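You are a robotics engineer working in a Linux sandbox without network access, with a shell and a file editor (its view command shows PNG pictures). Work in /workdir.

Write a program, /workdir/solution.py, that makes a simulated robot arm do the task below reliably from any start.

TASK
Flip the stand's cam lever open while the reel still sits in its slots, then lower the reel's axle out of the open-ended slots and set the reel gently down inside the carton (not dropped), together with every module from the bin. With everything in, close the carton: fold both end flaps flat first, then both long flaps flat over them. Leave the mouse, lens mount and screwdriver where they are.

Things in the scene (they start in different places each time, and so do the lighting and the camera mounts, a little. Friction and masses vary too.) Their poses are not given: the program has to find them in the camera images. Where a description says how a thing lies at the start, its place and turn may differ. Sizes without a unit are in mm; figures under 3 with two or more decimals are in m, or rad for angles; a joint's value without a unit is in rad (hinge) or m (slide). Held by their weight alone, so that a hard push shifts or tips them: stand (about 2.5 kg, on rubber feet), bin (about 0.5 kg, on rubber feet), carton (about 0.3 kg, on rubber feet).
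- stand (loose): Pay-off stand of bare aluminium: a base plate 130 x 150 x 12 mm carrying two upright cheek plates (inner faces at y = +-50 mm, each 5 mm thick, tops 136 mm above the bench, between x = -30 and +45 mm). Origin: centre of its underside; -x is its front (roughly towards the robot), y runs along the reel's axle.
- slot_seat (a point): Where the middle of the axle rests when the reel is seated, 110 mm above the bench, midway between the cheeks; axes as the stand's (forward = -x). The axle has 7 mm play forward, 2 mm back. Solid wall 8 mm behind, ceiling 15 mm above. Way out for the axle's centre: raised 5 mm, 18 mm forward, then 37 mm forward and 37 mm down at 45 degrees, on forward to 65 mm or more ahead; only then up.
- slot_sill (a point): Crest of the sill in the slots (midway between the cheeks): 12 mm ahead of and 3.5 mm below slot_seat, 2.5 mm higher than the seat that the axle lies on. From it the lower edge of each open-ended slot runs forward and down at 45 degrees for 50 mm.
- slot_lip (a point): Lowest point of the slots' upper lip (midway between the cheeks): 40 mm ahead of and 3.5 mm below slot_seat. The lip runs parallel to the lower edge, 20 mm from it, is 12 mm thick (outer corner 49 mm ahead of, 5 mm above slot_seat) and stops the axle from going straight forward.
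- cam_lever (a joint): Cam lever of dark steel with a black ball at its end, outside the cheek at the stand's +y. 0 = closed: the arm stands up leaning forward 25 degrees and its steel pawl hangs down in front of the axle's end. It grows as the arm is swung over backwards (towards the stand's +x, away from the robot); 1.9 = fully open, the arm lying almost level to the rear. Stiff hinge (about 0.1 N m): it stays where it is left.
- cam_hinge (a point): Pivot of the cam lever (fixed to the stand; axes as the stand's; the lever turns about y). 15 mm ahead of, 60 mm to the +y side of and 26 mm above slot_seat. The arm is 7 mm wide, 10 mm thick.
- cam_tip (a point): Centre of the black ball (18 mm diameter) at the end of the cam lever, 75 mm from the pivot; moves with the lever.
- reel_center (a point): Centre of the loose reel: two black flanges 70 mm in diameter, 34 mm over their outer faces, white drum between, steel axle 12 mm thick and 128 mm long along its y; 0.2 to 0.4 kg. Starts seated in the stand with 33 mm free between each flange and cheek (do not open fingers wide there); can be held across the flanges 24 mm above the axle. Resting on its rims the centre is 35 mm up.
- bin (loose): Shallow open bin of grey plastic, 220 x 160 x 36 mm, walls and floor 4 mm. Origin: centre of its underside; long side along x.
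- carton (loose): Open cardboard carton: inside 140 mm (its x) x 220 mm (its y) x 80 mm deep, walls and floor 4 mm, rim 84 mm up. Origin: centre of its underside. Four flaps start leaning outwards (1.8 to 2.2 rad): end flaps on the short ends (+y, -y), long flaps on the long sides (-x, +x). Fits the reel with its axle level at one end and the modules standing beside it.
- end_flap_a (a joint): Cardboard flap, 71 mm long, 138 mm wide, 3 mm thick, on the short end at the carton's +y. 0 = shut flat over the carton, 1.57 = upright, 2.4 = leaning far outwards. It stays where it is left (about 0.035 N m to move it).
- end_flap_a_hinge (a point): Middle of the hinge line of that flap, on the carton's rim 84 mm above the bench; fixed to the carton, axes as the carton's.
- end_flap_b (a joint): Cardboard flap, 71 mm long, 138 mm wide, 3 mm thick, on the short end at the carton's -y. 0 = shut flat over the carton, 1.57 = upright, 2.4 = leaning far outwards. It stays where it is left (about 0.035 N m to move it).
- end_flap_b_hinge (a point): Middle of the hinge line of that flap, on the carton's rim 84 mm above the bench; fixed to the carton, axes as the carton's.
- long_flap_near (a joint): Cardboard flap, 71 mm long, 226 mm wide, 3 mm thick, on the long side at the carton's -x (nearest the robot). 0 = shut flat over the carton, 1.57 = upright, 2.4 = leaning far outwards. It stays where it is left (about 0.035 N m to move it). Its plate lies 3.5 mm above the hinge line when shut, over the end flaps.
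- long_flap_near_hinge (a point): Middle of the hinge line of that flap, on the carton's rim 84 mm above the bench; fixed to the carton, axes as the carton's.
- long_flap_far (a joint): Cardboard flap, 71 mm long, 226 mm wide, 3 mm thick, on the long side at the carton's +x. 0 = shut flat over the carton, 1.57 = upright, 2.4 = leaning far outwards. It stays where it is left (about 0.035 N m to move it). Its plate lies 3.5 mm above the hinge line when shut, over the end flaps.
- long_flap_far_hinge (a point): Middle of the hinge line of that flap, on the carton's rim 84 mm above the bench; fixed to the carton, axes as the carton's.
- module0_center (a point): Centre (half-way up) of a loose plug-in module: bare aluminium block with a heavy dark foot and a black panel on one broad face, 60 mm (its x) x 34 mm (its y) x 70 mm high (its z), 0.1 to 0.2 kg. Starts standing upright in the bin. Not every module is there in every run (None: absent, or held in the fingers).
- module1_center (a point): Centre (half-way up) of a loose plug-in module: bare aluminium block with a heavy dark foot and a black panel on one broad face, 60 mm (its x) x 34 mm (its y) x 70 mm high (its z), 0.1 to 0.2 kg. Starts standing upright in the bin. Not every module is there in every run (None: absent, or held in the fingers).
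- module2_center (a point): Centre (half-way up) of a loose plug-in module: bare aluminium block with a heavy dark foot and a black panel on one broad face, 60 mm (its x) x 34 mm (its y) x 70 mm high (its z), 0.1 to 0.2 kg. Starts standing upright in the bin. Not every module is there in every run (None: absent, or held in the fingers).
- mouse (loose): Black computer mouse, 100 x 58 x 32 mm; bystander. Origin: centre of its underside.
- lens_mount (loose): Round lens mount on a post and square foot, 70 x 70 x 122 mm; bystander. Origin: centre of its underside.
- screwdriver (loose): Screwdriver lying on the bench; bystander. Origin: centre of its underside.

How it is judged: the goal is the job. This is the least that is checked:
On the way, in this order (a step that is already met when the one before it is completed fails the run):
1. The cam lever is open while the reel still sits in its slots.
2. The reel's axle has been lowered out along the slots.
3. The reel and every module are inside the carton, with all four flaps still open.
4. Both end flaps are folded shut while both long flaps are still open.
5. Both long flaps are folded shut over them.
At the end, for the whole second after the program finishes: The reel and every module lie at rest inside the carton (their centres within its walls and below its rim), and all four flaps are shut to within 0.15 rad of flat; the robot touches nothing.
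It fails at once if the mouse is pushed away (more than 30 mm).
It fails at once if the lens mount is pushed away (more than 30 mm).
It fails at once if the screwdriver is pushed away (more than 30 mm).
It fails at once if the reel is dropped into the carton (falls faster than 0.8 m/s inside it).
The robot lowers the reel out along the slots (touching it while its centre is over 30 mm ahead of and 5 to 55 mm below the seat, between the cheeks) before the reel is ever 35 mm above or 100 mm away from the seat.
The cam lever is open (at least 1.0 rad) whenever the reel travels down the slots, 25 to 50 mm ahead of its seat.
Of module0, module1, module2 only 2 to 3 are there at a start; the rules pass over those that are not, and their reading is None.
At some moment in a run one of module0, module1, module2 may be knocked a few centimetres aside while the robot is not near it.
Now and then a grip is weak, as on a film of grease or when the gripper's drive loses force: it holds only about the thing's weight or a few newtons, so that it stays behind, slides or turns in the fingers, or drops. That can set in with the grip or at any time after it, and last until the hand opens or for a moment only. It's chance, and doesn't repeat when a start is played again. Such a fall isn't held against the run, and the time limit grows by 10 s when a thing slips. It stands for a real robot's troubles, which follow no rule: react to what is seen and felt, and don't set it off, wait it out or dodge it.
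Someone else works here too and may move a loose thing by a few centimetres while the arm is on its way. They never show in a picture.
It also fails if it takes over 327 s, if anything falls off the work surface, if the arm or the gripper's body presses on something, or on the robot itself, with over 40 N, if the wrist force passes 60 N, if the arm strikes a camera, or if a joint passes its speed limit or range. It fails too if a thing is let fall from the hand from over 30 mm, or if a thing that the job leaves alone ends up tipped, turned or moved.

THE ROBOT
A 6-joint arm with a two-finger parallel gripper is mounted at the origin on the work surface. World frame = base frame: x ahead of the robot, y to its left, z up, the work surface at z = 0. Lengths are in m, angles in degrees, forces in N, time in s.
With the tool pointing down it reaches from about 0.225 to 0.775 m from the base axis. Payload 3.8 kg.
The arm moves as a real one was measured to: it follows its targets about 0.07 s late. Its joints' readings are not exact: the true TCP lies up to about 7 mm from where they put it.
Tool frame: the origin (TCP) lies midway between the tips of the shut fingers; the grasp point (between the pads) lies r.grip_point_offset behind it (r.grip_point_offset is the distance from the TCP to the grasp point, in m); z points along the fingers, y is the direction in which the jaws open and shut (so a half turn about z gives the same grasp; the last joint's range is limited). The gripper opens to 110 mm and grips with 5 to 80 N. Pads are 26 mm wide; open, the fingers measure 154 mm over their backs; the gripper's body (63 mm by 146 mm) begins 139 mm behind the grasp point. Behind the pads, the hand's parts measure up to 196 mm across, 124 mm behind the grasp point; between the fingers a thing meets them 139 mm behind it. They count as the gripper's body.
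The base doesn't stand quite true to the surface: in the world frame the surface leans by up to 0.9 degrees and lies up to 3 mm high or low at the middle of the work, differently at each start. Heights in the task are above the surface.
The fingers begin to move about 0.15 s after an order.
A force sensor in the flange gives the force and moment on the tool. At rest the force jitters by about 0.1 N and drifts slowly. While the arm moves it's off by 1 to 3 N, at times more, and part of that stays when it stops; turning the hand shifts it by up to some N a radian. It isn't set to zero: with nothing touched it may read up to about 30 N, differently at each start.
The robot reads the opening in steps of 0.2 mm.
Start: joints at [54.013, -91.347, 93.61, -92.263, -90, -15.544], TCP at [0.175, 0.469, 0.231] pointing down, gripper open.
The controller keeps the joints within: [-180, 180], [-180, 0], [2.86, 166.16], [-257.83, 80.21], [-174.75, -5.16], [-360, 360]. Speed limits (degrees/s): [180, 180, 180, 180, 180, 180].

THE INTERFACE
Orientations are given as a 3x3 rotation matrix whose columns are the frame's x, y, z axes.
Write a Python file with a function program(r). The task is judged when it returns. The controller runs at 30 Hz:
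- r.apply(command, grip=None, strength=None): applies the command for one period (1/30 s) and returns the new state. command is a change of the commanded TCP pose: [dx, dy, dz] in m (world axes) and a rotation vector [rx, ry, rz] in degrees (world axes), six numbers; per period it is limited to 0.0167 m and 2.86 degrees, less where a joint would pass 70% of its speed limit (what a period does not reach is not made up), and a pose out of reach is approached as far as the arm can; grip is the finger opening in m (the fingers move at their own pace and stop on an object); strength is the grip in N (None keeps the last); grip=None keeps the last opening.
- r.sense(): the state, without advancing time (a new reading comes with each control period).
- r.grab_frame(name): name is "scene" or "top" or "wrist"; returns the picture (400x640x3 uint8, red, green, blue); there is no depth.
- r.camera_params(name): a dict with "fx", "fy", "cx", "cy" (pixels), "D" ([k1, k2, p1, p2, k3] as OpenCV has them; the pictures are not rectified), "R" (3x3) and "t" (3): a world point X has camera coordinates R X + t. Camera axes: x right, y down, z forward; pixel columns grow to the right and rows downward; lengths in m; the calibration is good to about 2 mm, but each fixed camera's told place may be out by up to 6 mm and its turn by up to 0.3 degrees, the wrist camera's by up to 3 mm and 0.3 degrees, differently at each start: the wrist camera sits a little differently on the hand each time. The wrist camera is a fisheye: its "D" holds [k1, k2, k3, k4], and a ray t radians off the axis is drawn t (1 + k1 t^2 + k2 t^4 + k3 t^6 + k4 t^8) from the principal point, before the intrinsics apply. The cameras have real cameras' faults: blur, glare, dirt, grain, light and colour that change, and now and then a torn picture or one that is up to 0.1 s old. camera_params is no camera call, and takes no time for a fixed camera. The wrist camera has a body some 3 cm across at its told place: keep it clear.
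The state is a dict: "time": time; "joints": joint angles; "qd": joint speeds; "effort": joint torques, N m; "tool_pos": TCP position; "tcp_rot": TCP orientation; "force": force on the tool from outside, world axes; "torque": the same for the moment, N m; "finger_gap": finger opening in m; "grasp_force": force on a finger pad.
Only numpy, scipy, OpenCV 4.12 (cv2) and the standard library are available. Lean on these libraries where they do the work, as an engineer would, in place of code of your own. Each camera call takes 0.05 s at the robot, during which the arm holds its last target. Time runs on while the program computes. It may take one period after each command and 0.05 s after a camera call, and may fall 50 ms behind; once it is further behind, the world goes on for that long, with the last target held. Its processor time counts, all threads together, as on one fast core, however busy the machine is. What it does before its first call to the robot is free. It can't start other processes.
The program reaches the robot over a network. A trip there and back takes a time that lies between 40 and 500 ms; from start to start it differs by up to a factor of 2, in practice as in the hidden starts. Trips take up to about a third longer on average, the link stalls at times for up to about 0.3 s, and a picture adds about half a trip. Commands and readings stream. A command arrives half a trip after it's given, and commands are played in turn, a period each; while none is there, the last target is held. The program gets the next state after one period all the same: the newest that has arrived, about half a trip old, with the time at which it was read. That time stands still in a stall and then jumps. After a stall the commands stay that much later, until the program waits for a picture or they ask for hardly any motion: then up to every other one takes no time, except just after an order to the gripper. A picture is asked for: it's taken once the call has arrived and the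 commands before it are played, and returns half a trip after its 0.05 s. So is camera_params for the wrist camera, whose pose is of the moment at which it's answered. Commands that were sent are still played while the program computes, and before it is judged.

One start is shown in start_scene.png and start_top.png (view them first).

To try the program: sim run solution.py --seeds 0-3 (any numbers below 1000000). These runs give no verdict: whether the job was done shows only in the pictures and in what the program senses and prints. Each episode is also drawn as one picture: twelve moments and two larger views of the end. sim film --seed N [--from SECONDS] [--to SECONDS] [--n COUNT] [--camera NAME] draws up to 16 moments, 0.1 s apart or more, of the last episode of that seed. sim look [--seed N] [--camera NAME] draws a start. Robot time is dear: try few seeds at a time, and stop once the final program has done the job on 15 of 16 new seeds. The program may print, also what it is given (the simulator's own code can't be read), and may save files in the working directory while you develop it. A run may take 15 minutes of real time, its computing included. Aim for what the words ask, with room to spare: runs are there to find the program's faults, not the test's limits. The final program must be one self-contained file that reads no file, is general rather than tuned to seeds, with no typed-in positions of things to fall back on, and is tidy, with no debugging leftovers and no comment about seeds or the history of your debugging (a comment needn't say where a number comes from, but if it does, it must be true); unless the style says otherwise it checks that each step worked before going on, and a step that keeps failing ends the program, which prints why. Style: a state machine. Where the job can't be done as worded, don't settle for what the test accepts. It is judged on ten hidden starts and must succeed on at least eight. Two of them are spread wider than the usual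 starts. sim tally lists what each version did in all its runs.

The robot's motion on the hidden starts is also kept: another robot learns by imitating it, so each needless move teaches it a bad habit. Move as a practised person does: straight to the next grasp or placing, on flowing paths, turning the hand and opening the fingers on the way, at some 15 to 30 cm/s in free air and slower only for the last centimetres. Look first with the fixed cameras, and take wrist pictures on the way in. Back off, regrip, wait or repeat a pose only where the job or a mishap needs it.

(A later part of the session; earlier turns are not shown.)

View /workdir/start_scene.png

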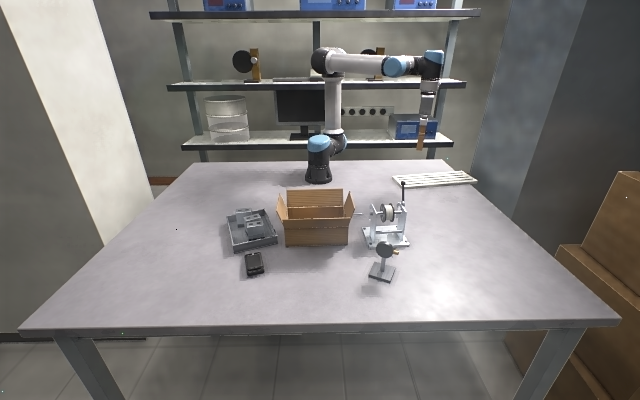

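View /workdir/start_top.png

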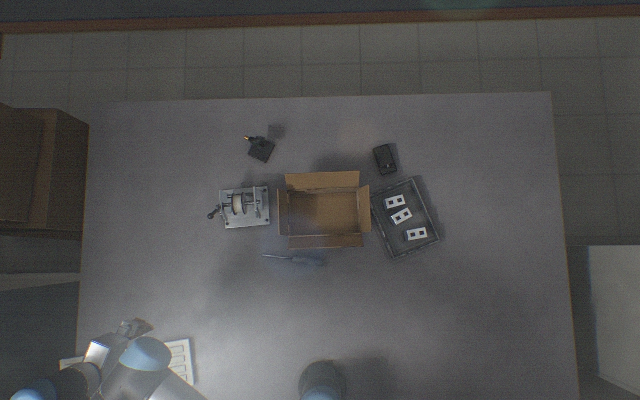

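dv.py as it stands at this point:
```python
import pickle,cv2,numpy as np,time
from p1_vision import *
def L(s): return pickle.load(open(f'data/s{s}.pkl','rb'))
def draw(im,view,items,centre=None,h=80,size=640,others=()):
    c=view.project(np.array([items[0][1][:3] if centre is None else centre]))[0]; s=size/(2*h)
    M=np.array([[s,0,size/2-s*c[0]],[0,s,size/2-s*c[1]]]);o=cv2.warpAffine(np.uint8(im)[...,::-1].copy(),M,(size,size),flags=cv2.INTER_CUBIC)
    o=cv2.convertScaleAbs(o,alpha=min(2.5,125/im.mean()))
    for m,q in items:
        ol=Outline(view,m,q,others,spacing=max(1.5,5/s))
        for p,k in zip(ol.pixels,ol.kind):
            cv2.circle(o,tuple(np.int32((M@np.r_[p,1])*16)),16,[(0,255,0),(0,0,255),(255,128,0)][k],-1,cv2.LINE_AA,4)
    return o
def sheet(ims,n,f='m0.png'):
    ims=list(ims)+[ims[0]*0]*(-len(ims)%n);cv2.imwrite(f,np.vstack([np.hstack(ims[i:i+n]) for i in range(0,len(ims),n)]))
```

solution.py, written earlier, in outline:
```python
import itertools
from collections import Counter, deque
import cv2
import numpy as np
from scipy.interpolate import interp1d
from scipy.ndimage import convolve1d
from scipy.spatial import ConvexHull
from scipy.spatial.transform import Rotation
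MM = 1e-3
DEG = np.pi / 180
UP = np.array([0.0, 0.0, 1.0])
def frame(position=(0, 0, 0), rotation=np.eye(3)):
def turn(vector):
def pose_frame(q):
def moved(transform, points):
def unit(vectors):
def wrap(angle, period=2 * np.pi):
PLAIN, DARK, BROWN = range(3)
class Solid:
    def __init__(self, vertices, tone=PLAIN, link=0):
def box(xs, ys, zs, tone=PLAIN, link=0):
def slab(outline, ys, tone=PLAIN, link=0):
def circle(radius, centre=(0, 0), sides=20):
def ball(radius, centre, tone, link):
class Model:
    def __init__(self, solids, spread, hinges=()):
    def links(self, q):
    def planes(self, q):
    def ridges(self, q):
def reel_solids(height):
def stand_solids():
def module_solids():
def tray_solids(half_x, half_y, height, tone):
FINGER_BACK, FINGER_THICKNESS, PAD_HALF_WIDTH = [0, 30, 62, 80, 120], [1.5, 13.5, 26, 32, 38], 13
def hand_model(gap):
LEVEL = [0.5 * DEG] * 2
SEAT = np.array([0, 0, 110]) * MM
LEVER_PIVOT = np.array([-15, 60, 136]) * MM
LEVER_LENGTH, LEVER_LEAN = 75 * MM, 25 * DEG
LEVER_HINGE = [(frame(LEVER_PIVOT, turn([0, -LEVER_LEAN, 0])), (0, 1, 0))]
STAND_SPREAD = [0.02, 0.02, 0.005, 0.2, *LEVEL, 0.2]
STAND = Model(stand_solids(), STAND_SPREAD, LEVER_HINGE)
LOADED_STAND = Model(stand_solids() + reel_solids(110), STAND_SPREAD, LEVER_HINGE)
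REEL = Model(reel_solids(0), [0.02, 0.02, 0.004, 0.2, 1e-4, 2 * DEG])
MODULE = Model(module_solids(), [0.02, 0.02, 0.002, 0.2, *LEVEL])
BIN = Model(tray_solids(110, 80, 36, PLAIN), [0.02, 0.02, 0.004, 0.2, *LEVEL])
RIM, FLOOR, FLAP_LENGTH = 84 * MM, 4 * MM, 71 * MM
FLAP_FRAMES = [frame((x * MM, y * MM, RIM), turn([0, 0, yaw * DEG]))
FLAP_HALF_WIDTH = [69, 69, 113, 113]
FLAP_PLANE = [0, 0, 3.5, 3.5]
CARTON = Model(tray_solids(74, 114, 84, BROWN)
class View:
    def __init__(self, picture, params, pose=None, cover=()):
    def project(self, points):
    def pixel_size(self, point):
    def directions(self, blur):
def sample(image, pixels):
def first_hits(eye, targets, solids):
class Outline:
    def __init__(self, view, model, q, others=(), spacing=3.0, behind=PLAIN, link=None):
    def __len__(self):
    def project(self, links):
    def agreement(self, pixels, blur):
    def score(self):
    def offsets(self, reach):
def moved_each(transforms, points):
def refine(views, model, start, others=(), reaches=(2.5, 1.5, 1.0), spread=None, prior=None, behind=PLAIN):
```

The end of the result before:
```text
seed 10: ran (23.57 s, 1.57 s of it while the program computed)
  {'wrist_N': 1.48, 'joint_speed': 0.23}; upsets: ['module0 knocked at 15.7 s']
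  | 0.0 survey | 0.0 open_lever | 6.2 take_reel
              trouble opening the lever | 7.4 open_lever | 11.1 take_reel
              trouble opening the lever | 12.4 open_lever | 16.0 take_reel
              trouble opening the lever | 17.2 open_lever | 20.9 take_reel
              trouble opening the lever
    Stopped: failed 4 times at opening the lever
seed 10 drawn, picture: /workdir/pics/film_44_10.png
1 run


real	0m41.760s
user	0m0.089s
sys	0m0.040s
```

```bash
cd /workdir; cat > show.py <<'E'
import sys,pickle,numpy as np,cv2
import solution as S
from dv import draw,sheet
import dv
dv.Outline=S.Outline
np.set_printoptions(suppress=True,linewidth=200)
G=pickle.load(open(f'data/run{sys.argv[1]}.pkl','rb'))
sel=[int(a) for a in sys.argv[2:]]
ims=[]
for n,(im,p,pose,cover,t) in enumerate(G['pics']):
    if (sel and n not in sel) or (not sel and n<3): continue
    v=S.View(im,p,pose,cover);items=[]
    for k,name,q,s in G['fits']:
        if k==n and name:
            print(n,round(t,1),name,(q[:3]*1e3).round(1),np.degrees(q[3:6]).round(1),q[6:].round(2),round(s,2))
            items=[i for i in items if i[0] is not getattr(S,name) or np.linalg.norm(i[1][:2]-q[:2])>.02]+[(getattr(S,name),q)]
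    o=cv2.convertScaleAbs(im[...,::-1],alpha=min(2.5,120/im.mean()))
    if sel: o=cv2.resize(o,None,fx=1.5,fy=1.5,interpolation=cv2.INTER_CUBIC)
    for m,q in items:
        ol=S.Outline(v,m,q,spacing=4)
        for px,k in zip(ol.pixels*(1.5 if sel else 1),ol.kind): cv2.circle(o,tuple(np.int32(px*16)),10,[(0,255,0),(0,0,255),(255,128,0)][k],-1,cv2.LINE_AA,4)
    cv2.putText(o,f'{n} t={t:.1f}',(5,20),0,.6,(0,255,255),2);ims.append(o)
sheet(ims[:15],2 if sel else 3)
E
cat > trace.py <<'E'
import sys,pickle,numpy as np
np.set_printoptions(suppress=True,linewidth=200)
G=pickle.load(open(f'data/run{sys.argv[1]}.pkl','rb'));a,b=float(sys.argv[2]),float(sys.argv[3]);k=int(sys.argv[4]) if len(sys.argv)>4 else 1
F0=None
for i,(c,kw,s) in enumerate(G['steps']):
    if a<=s['time']<=b and (i%k==0 or kw):
        if F0 is None:F0=s['force']
        print(f"{s['time']:.2f}",(c[:3]*3e4).round(),(s['tool_pos']*1e3).round(1),(s['force']-F0).round(1),round(s['finger_gap']*1e3,1),round(s['grasp_force'],1),kw or '')
E
python3 show.py 10; python3 trace.py 10 4 7 3
```

View /workdir/m0.png

```text
3 3.5 LOADED_STAND [532.1 297.7  -3.5] [-8.3  0.6 -0.1] [0.09] 0.61
3 3.5 LOADED_STAND [531.9 297.7  -4.2] [-8.3  0.7 -0.1] [0.57] 0.63
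4 7.2 LOADED_STAND [531.5 298.4  -4.5] [-8.5  0.8  0. ] [0.54] 0.68
5 8.4 LOADED_STAND [532.  297.7  -3.5] [-8.7  0.9 -0.2] [0.07] 0.61
5 8.4 LOADED_STAND [531.9 297.5  -4.1] [-8.5  0.9 -0.2] [0.52] 0.62
6 12.2 LOADED_STAND [531.4 298.4  -4.5] [-8.5  0.9  0. ] [0.34] 0.68
7 13.4 LOADED_STAND [532.1 297.6  -3.7] [-8.6  0.9 -0.2] [0.07] 0.61
7 13.4 LOADED_STAND [532.  297.5  -4.5] [-8.5  0.9 -0.1] [0.45] 0.63
8 17.0 LOADED_STAND [531.5 298.4  -4.5] [-8.4  0.8  0. ] [0.24] 0.7
9 18.2 LOADED_STAND [532.1 297.7  -3.9] [-8.7  0.9 -0.2] [0.08] 0.59
9 18.2 LOADED_STAND [532.  297.6  -4.7] [-8.4  0.9 -0.1] [0.43] 0.64
10 21.9 LOADED_STAND [531.4 298.5  -4.8] [-8.3  0.8  0.1] [0.22] 0.71
4.00 [31.  3. -5.] [476.7 352.8 233.5] [0. 0. 0.] 50.0 0.0 
4.10 [ 87.   7. -13.] [477.1 352.8 233.4] [-0.4 -0.1  0. ] 50.0 0.0 
4.20 [117.  10. -18.] [480.5 353.2 233. ] [-0.5 -0.3  0.4] 50.0 0.0 
4.30 [118.  10. -18.] [488.1 353.8 231.9] [-1.3  0.1  0.9] 50.0 0.0 
4.40 [118.  10. -18.] [499.5 354.7 230.1] [-0.4 -0.6  0.5] 50.0 0.0 
4.50 [ 97.   8. -36.] [511.3 355.7 228.3] [-1.1 -0.9  0.3] 50.0 0.0 
4.60 [ 43.   4. -82.] [523.  356.6 226.2] [ 0.5 -1.2  0.3] 50.0 0.0 
4.70 [   5.    0. -106.] [532.8 357.4 222.6] [ 0.  -1.   0.7] 50.0 0.0 
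4.80 [  0.   0. -64.] [537.6 357.8 214.8] [ 0.3 -0.6  1.3] 50.0 0.0 
4.90 [  0.   0. -13.] [538.5 357.8 204.7] [-0.5 -0.1  0. ] 50.0 0.0 
5.00 [0. 0. 0.] [538.4 357.8 197.9] [-0.3 -0.3 -0.2] 50.0 0.0 
5.03 [0. 0. 0.] [538.4 357.8 196.9] [-0.4 -0.9 -0. ] 50.0 0.0 {'grip': 0.0, 'strength': 10}
5.10 [0. 0. 0.] [538.4 357.9 196. ] [-0.2 -0.4  0.2] 50.0 0.0 
5.20 [0. 0. 0.] [538.5 357.9 196. ] [-0.2 -0.2  0.6] 50.0 0.0 
5.30 [0. 0. 0.] [538.5 357.9 196. ] [-0.1 -0.5  0.6] 43.2 0.0 
5.40 [0. 0. 0.] [538.5 357.9 196.1] [-0.1 -0.5  0.7] 10.4 0.0 
5.50 [0. 0. 0.] [538.5 357.9 196.1] [-0.1 -0.5  0.5] 1.3 0.0 
5.60 [0. 0. 0.] [538.5 357.9 196.1] [ 0.  -0.5  0.7] 0.5 0.0 
5.63 [0. 0. 0.] [538.5 357.9 196.1] [-0.  -0.5  0.6] 0.5 0.0 {'grip': 0.032, 'strength': None}
5.70 [0. 0. 0.] [538.5 357.9 196. ] [-0.2 -0.4  0.4] 0.5 0.0 
5.80 [0. 0. 0.] [538.5 357.9 196. ] [-0.3 -0.6  0.7] 0.5 0.0 
5.90 [0. 0. 0.] [538.5 357.9 196.1] [-0.1 -0.2  0.5] 7.4 0.0 
6.00 [0. 0. 0.] [538.5 357.9 196. ] [-0.1 -0.4  0.5] 28.4 0.0 
6.10 [0. 0. 0.] [538.5 358.  196.1] [-0.3 -0.5  0.4] 31.5 0.0 
6.20 [0. 0. 0.] [538.5 357.9 196.1] [-0.3 -0.5  0.5] 31.9 0.0 
6.30 [ 0.  0. 11.] [538.5 357.9 196.1] [-0.3 -0.3  0.4] 32.0 0.0 
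6.40 [-0. -1. 52.] [538.5 357.9 196.2] [-0.2 -0.2  0.4] 32.0 0.0 
6.50 [ -2. -29. 100.] [538.4 357.9 197.3] [-0.2 -0.5  0.1] 32.0 0.0 
6.60 [  -9. -108.   98.] [538.3 357.6 202.2] [ 0.  -0.1 -0.2] 32.0 0.0 
6.63 [ -12. -139.   85.] [538.3 357.1 204.8] [ 0.4  0.5 -0.8] 32.0 0.0 {'grip': 0.052000000000000005}
6.70 [ -16. -185.   49.] [538.1 354.6 211.5] [0.6 0.5 0.2] 32.0 0.0 
6.80 [ -15. -173.    8.] [537.3 344.5 221. ] [0.6 1.  0.7] 32.0 0.0 
6.90 [ -7. -87.   0.] [536.1 327.1 226.6] [-0.4 -0.2  1.2] 38.9 0.0 
7.00 [ -2. -18.   0.] [534.5 310.1 227.9] [-0.1 -1.   0.2] 50.4 0.0
```

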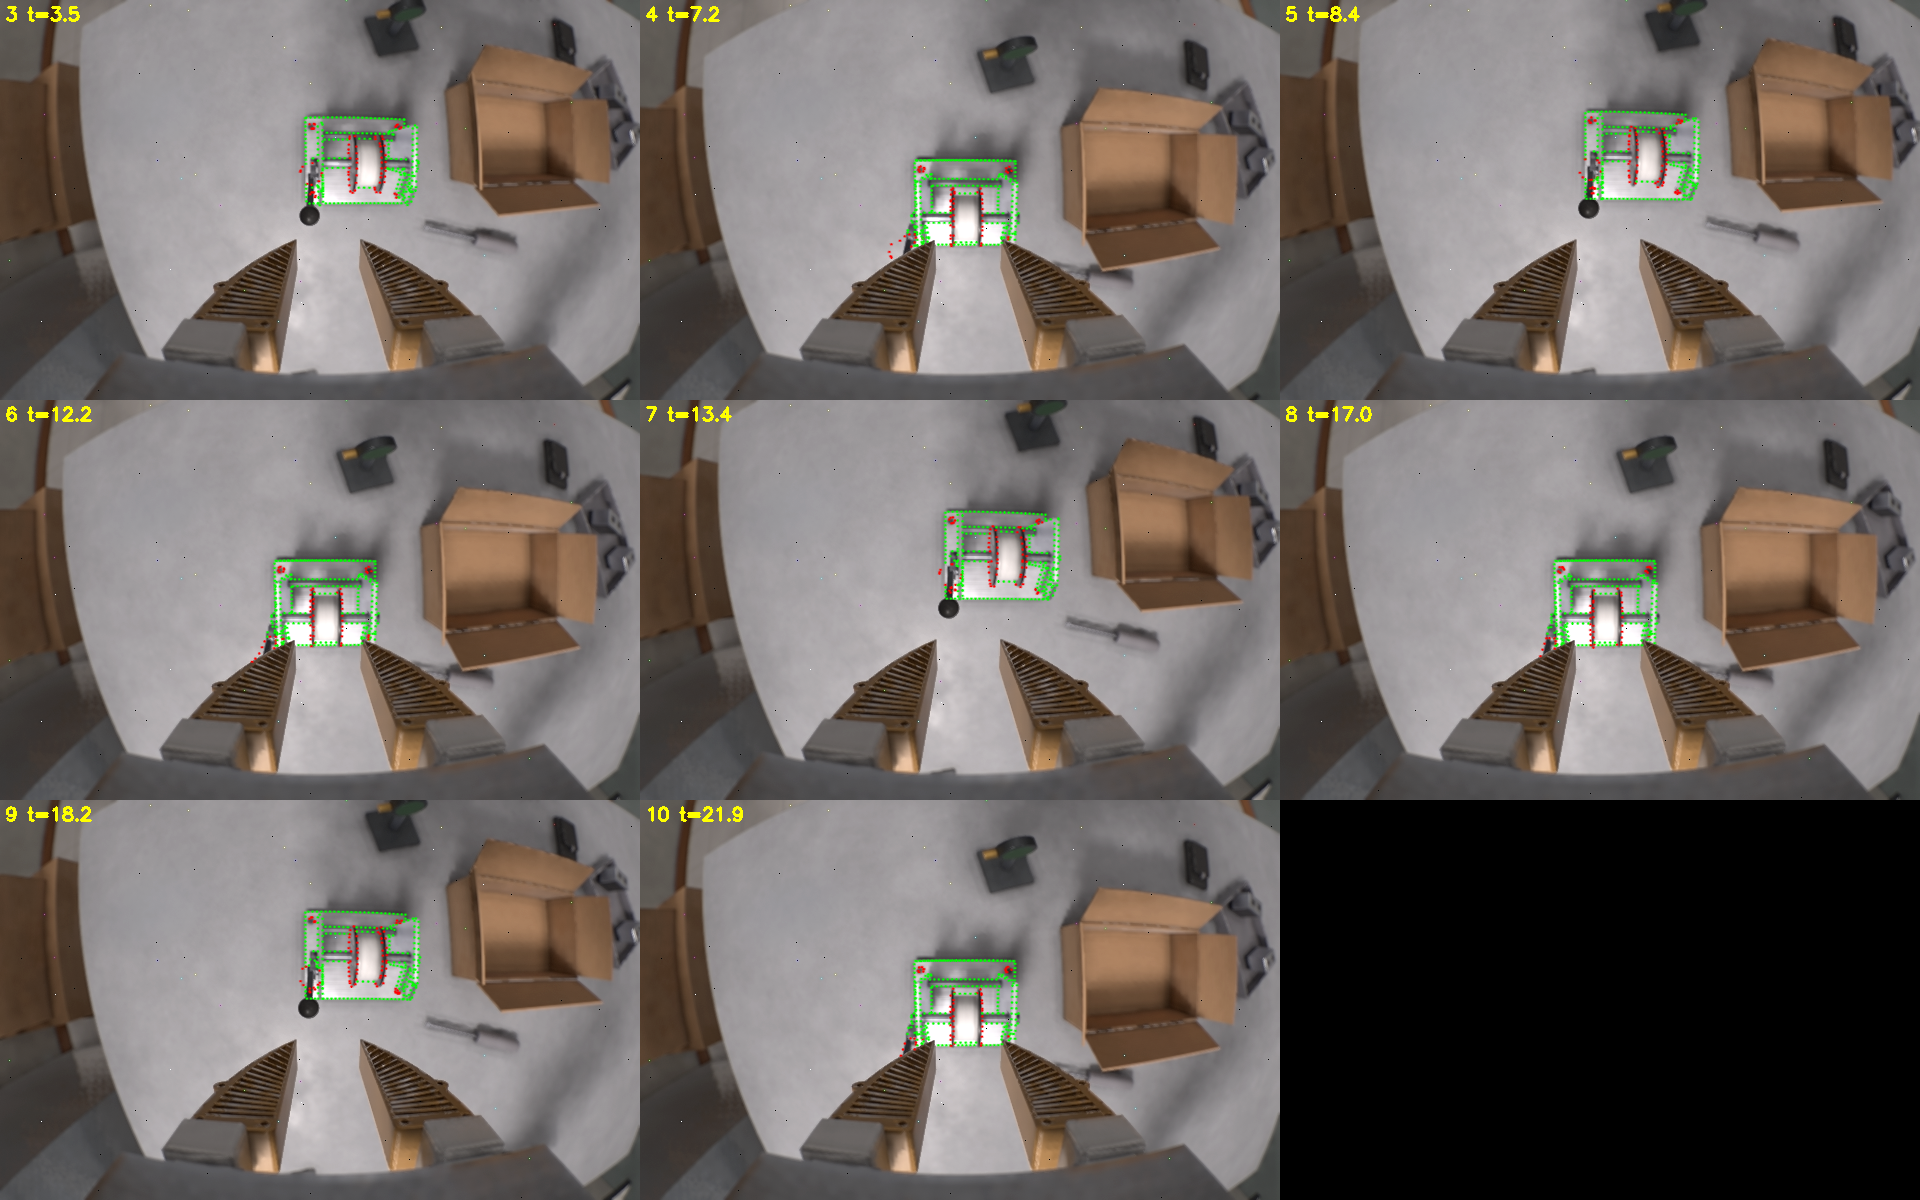

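```bash
cd /workdir; cat > t5.py <<'E'
import pickle,numpy as np,cv2
from solution import *
np.set_printoptions(suppress=True,linewidth=200,precision=2)
G=pickle.load(open(f'data/run10.pkl','rb'));im,p,pose,cover,t=G['pics'][3];v=View(im,p,pose,cover)
q=[f for f in G['fits'] if f[0]==3][0][2];ims=[]
import dv;dv.Outline=Outline
for a in np.arange(-.1,.7,.03):
    q[6]=a;o=Outline(v,LOADED_STAND,q,link=1);g=o.agreement(o.pixels[:,None],1.)[:,0];print(round(a,2),np.bincount(o.kind),g[o.kind==0].mean().round(2),g[o.kind==1].mean().round(2))
for a in (0,.09,.57):
    q[6]=a;ims.append(dv.draw(im,v,[(LOADED_STAND,q)],q[:3]+[-.02,.06,.18],h=45))
dv.sheet(ims,3)
E
python3 t5.py
```

View /workdir/m0.png

```text
-0.1 [11 38] 0.1 0.05
-0.07 [11 37] 0.1 0.04
-0.04 [11 34] 0.13 0.06
-0.01 [11 35] 0.06 0.09
0.02 [11 32] 0.08 0.13
0.05 [10 31] 0.18 0.13
0.08 [10 32] 0.03 0.2
0.11 [10 30] 0.02 0.16
0.14 [ 9 28] 0.06 0.04
0.17 [ 9 26] 0.03 0.07
0.2 [ 9 27] 0.02 0.0
0.23 [ 9 23] -0.18 0.1
0.26 [ 9 21] -0.1 0.25
0.29 [ 9 20] -0.09 0.15
0.32 [ 9 19] -0.09 0.14
0.35 [ 9 16] -0.1 0.19
0.38 [ 8 17] -0.11 0.22
0.41 [ 8 17] -0.09 0.19
0.44 [ 8 13] -0.07 0.23
0.47 [ 6 11] 0.03 0.22
0.5 [ 4 13] -0.15 0.28
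0.53 [ 4 12] 0.04 0.28
0.56 [ 3 12] -0.06 0.34
0.59 [ 6 12] 0.1 0.29
0.62 [ 7 13] 0.09 0.29
0.65 [ 8 16] 0.08 0.47
0.68 [ 8 14] 0.09 0.28
```

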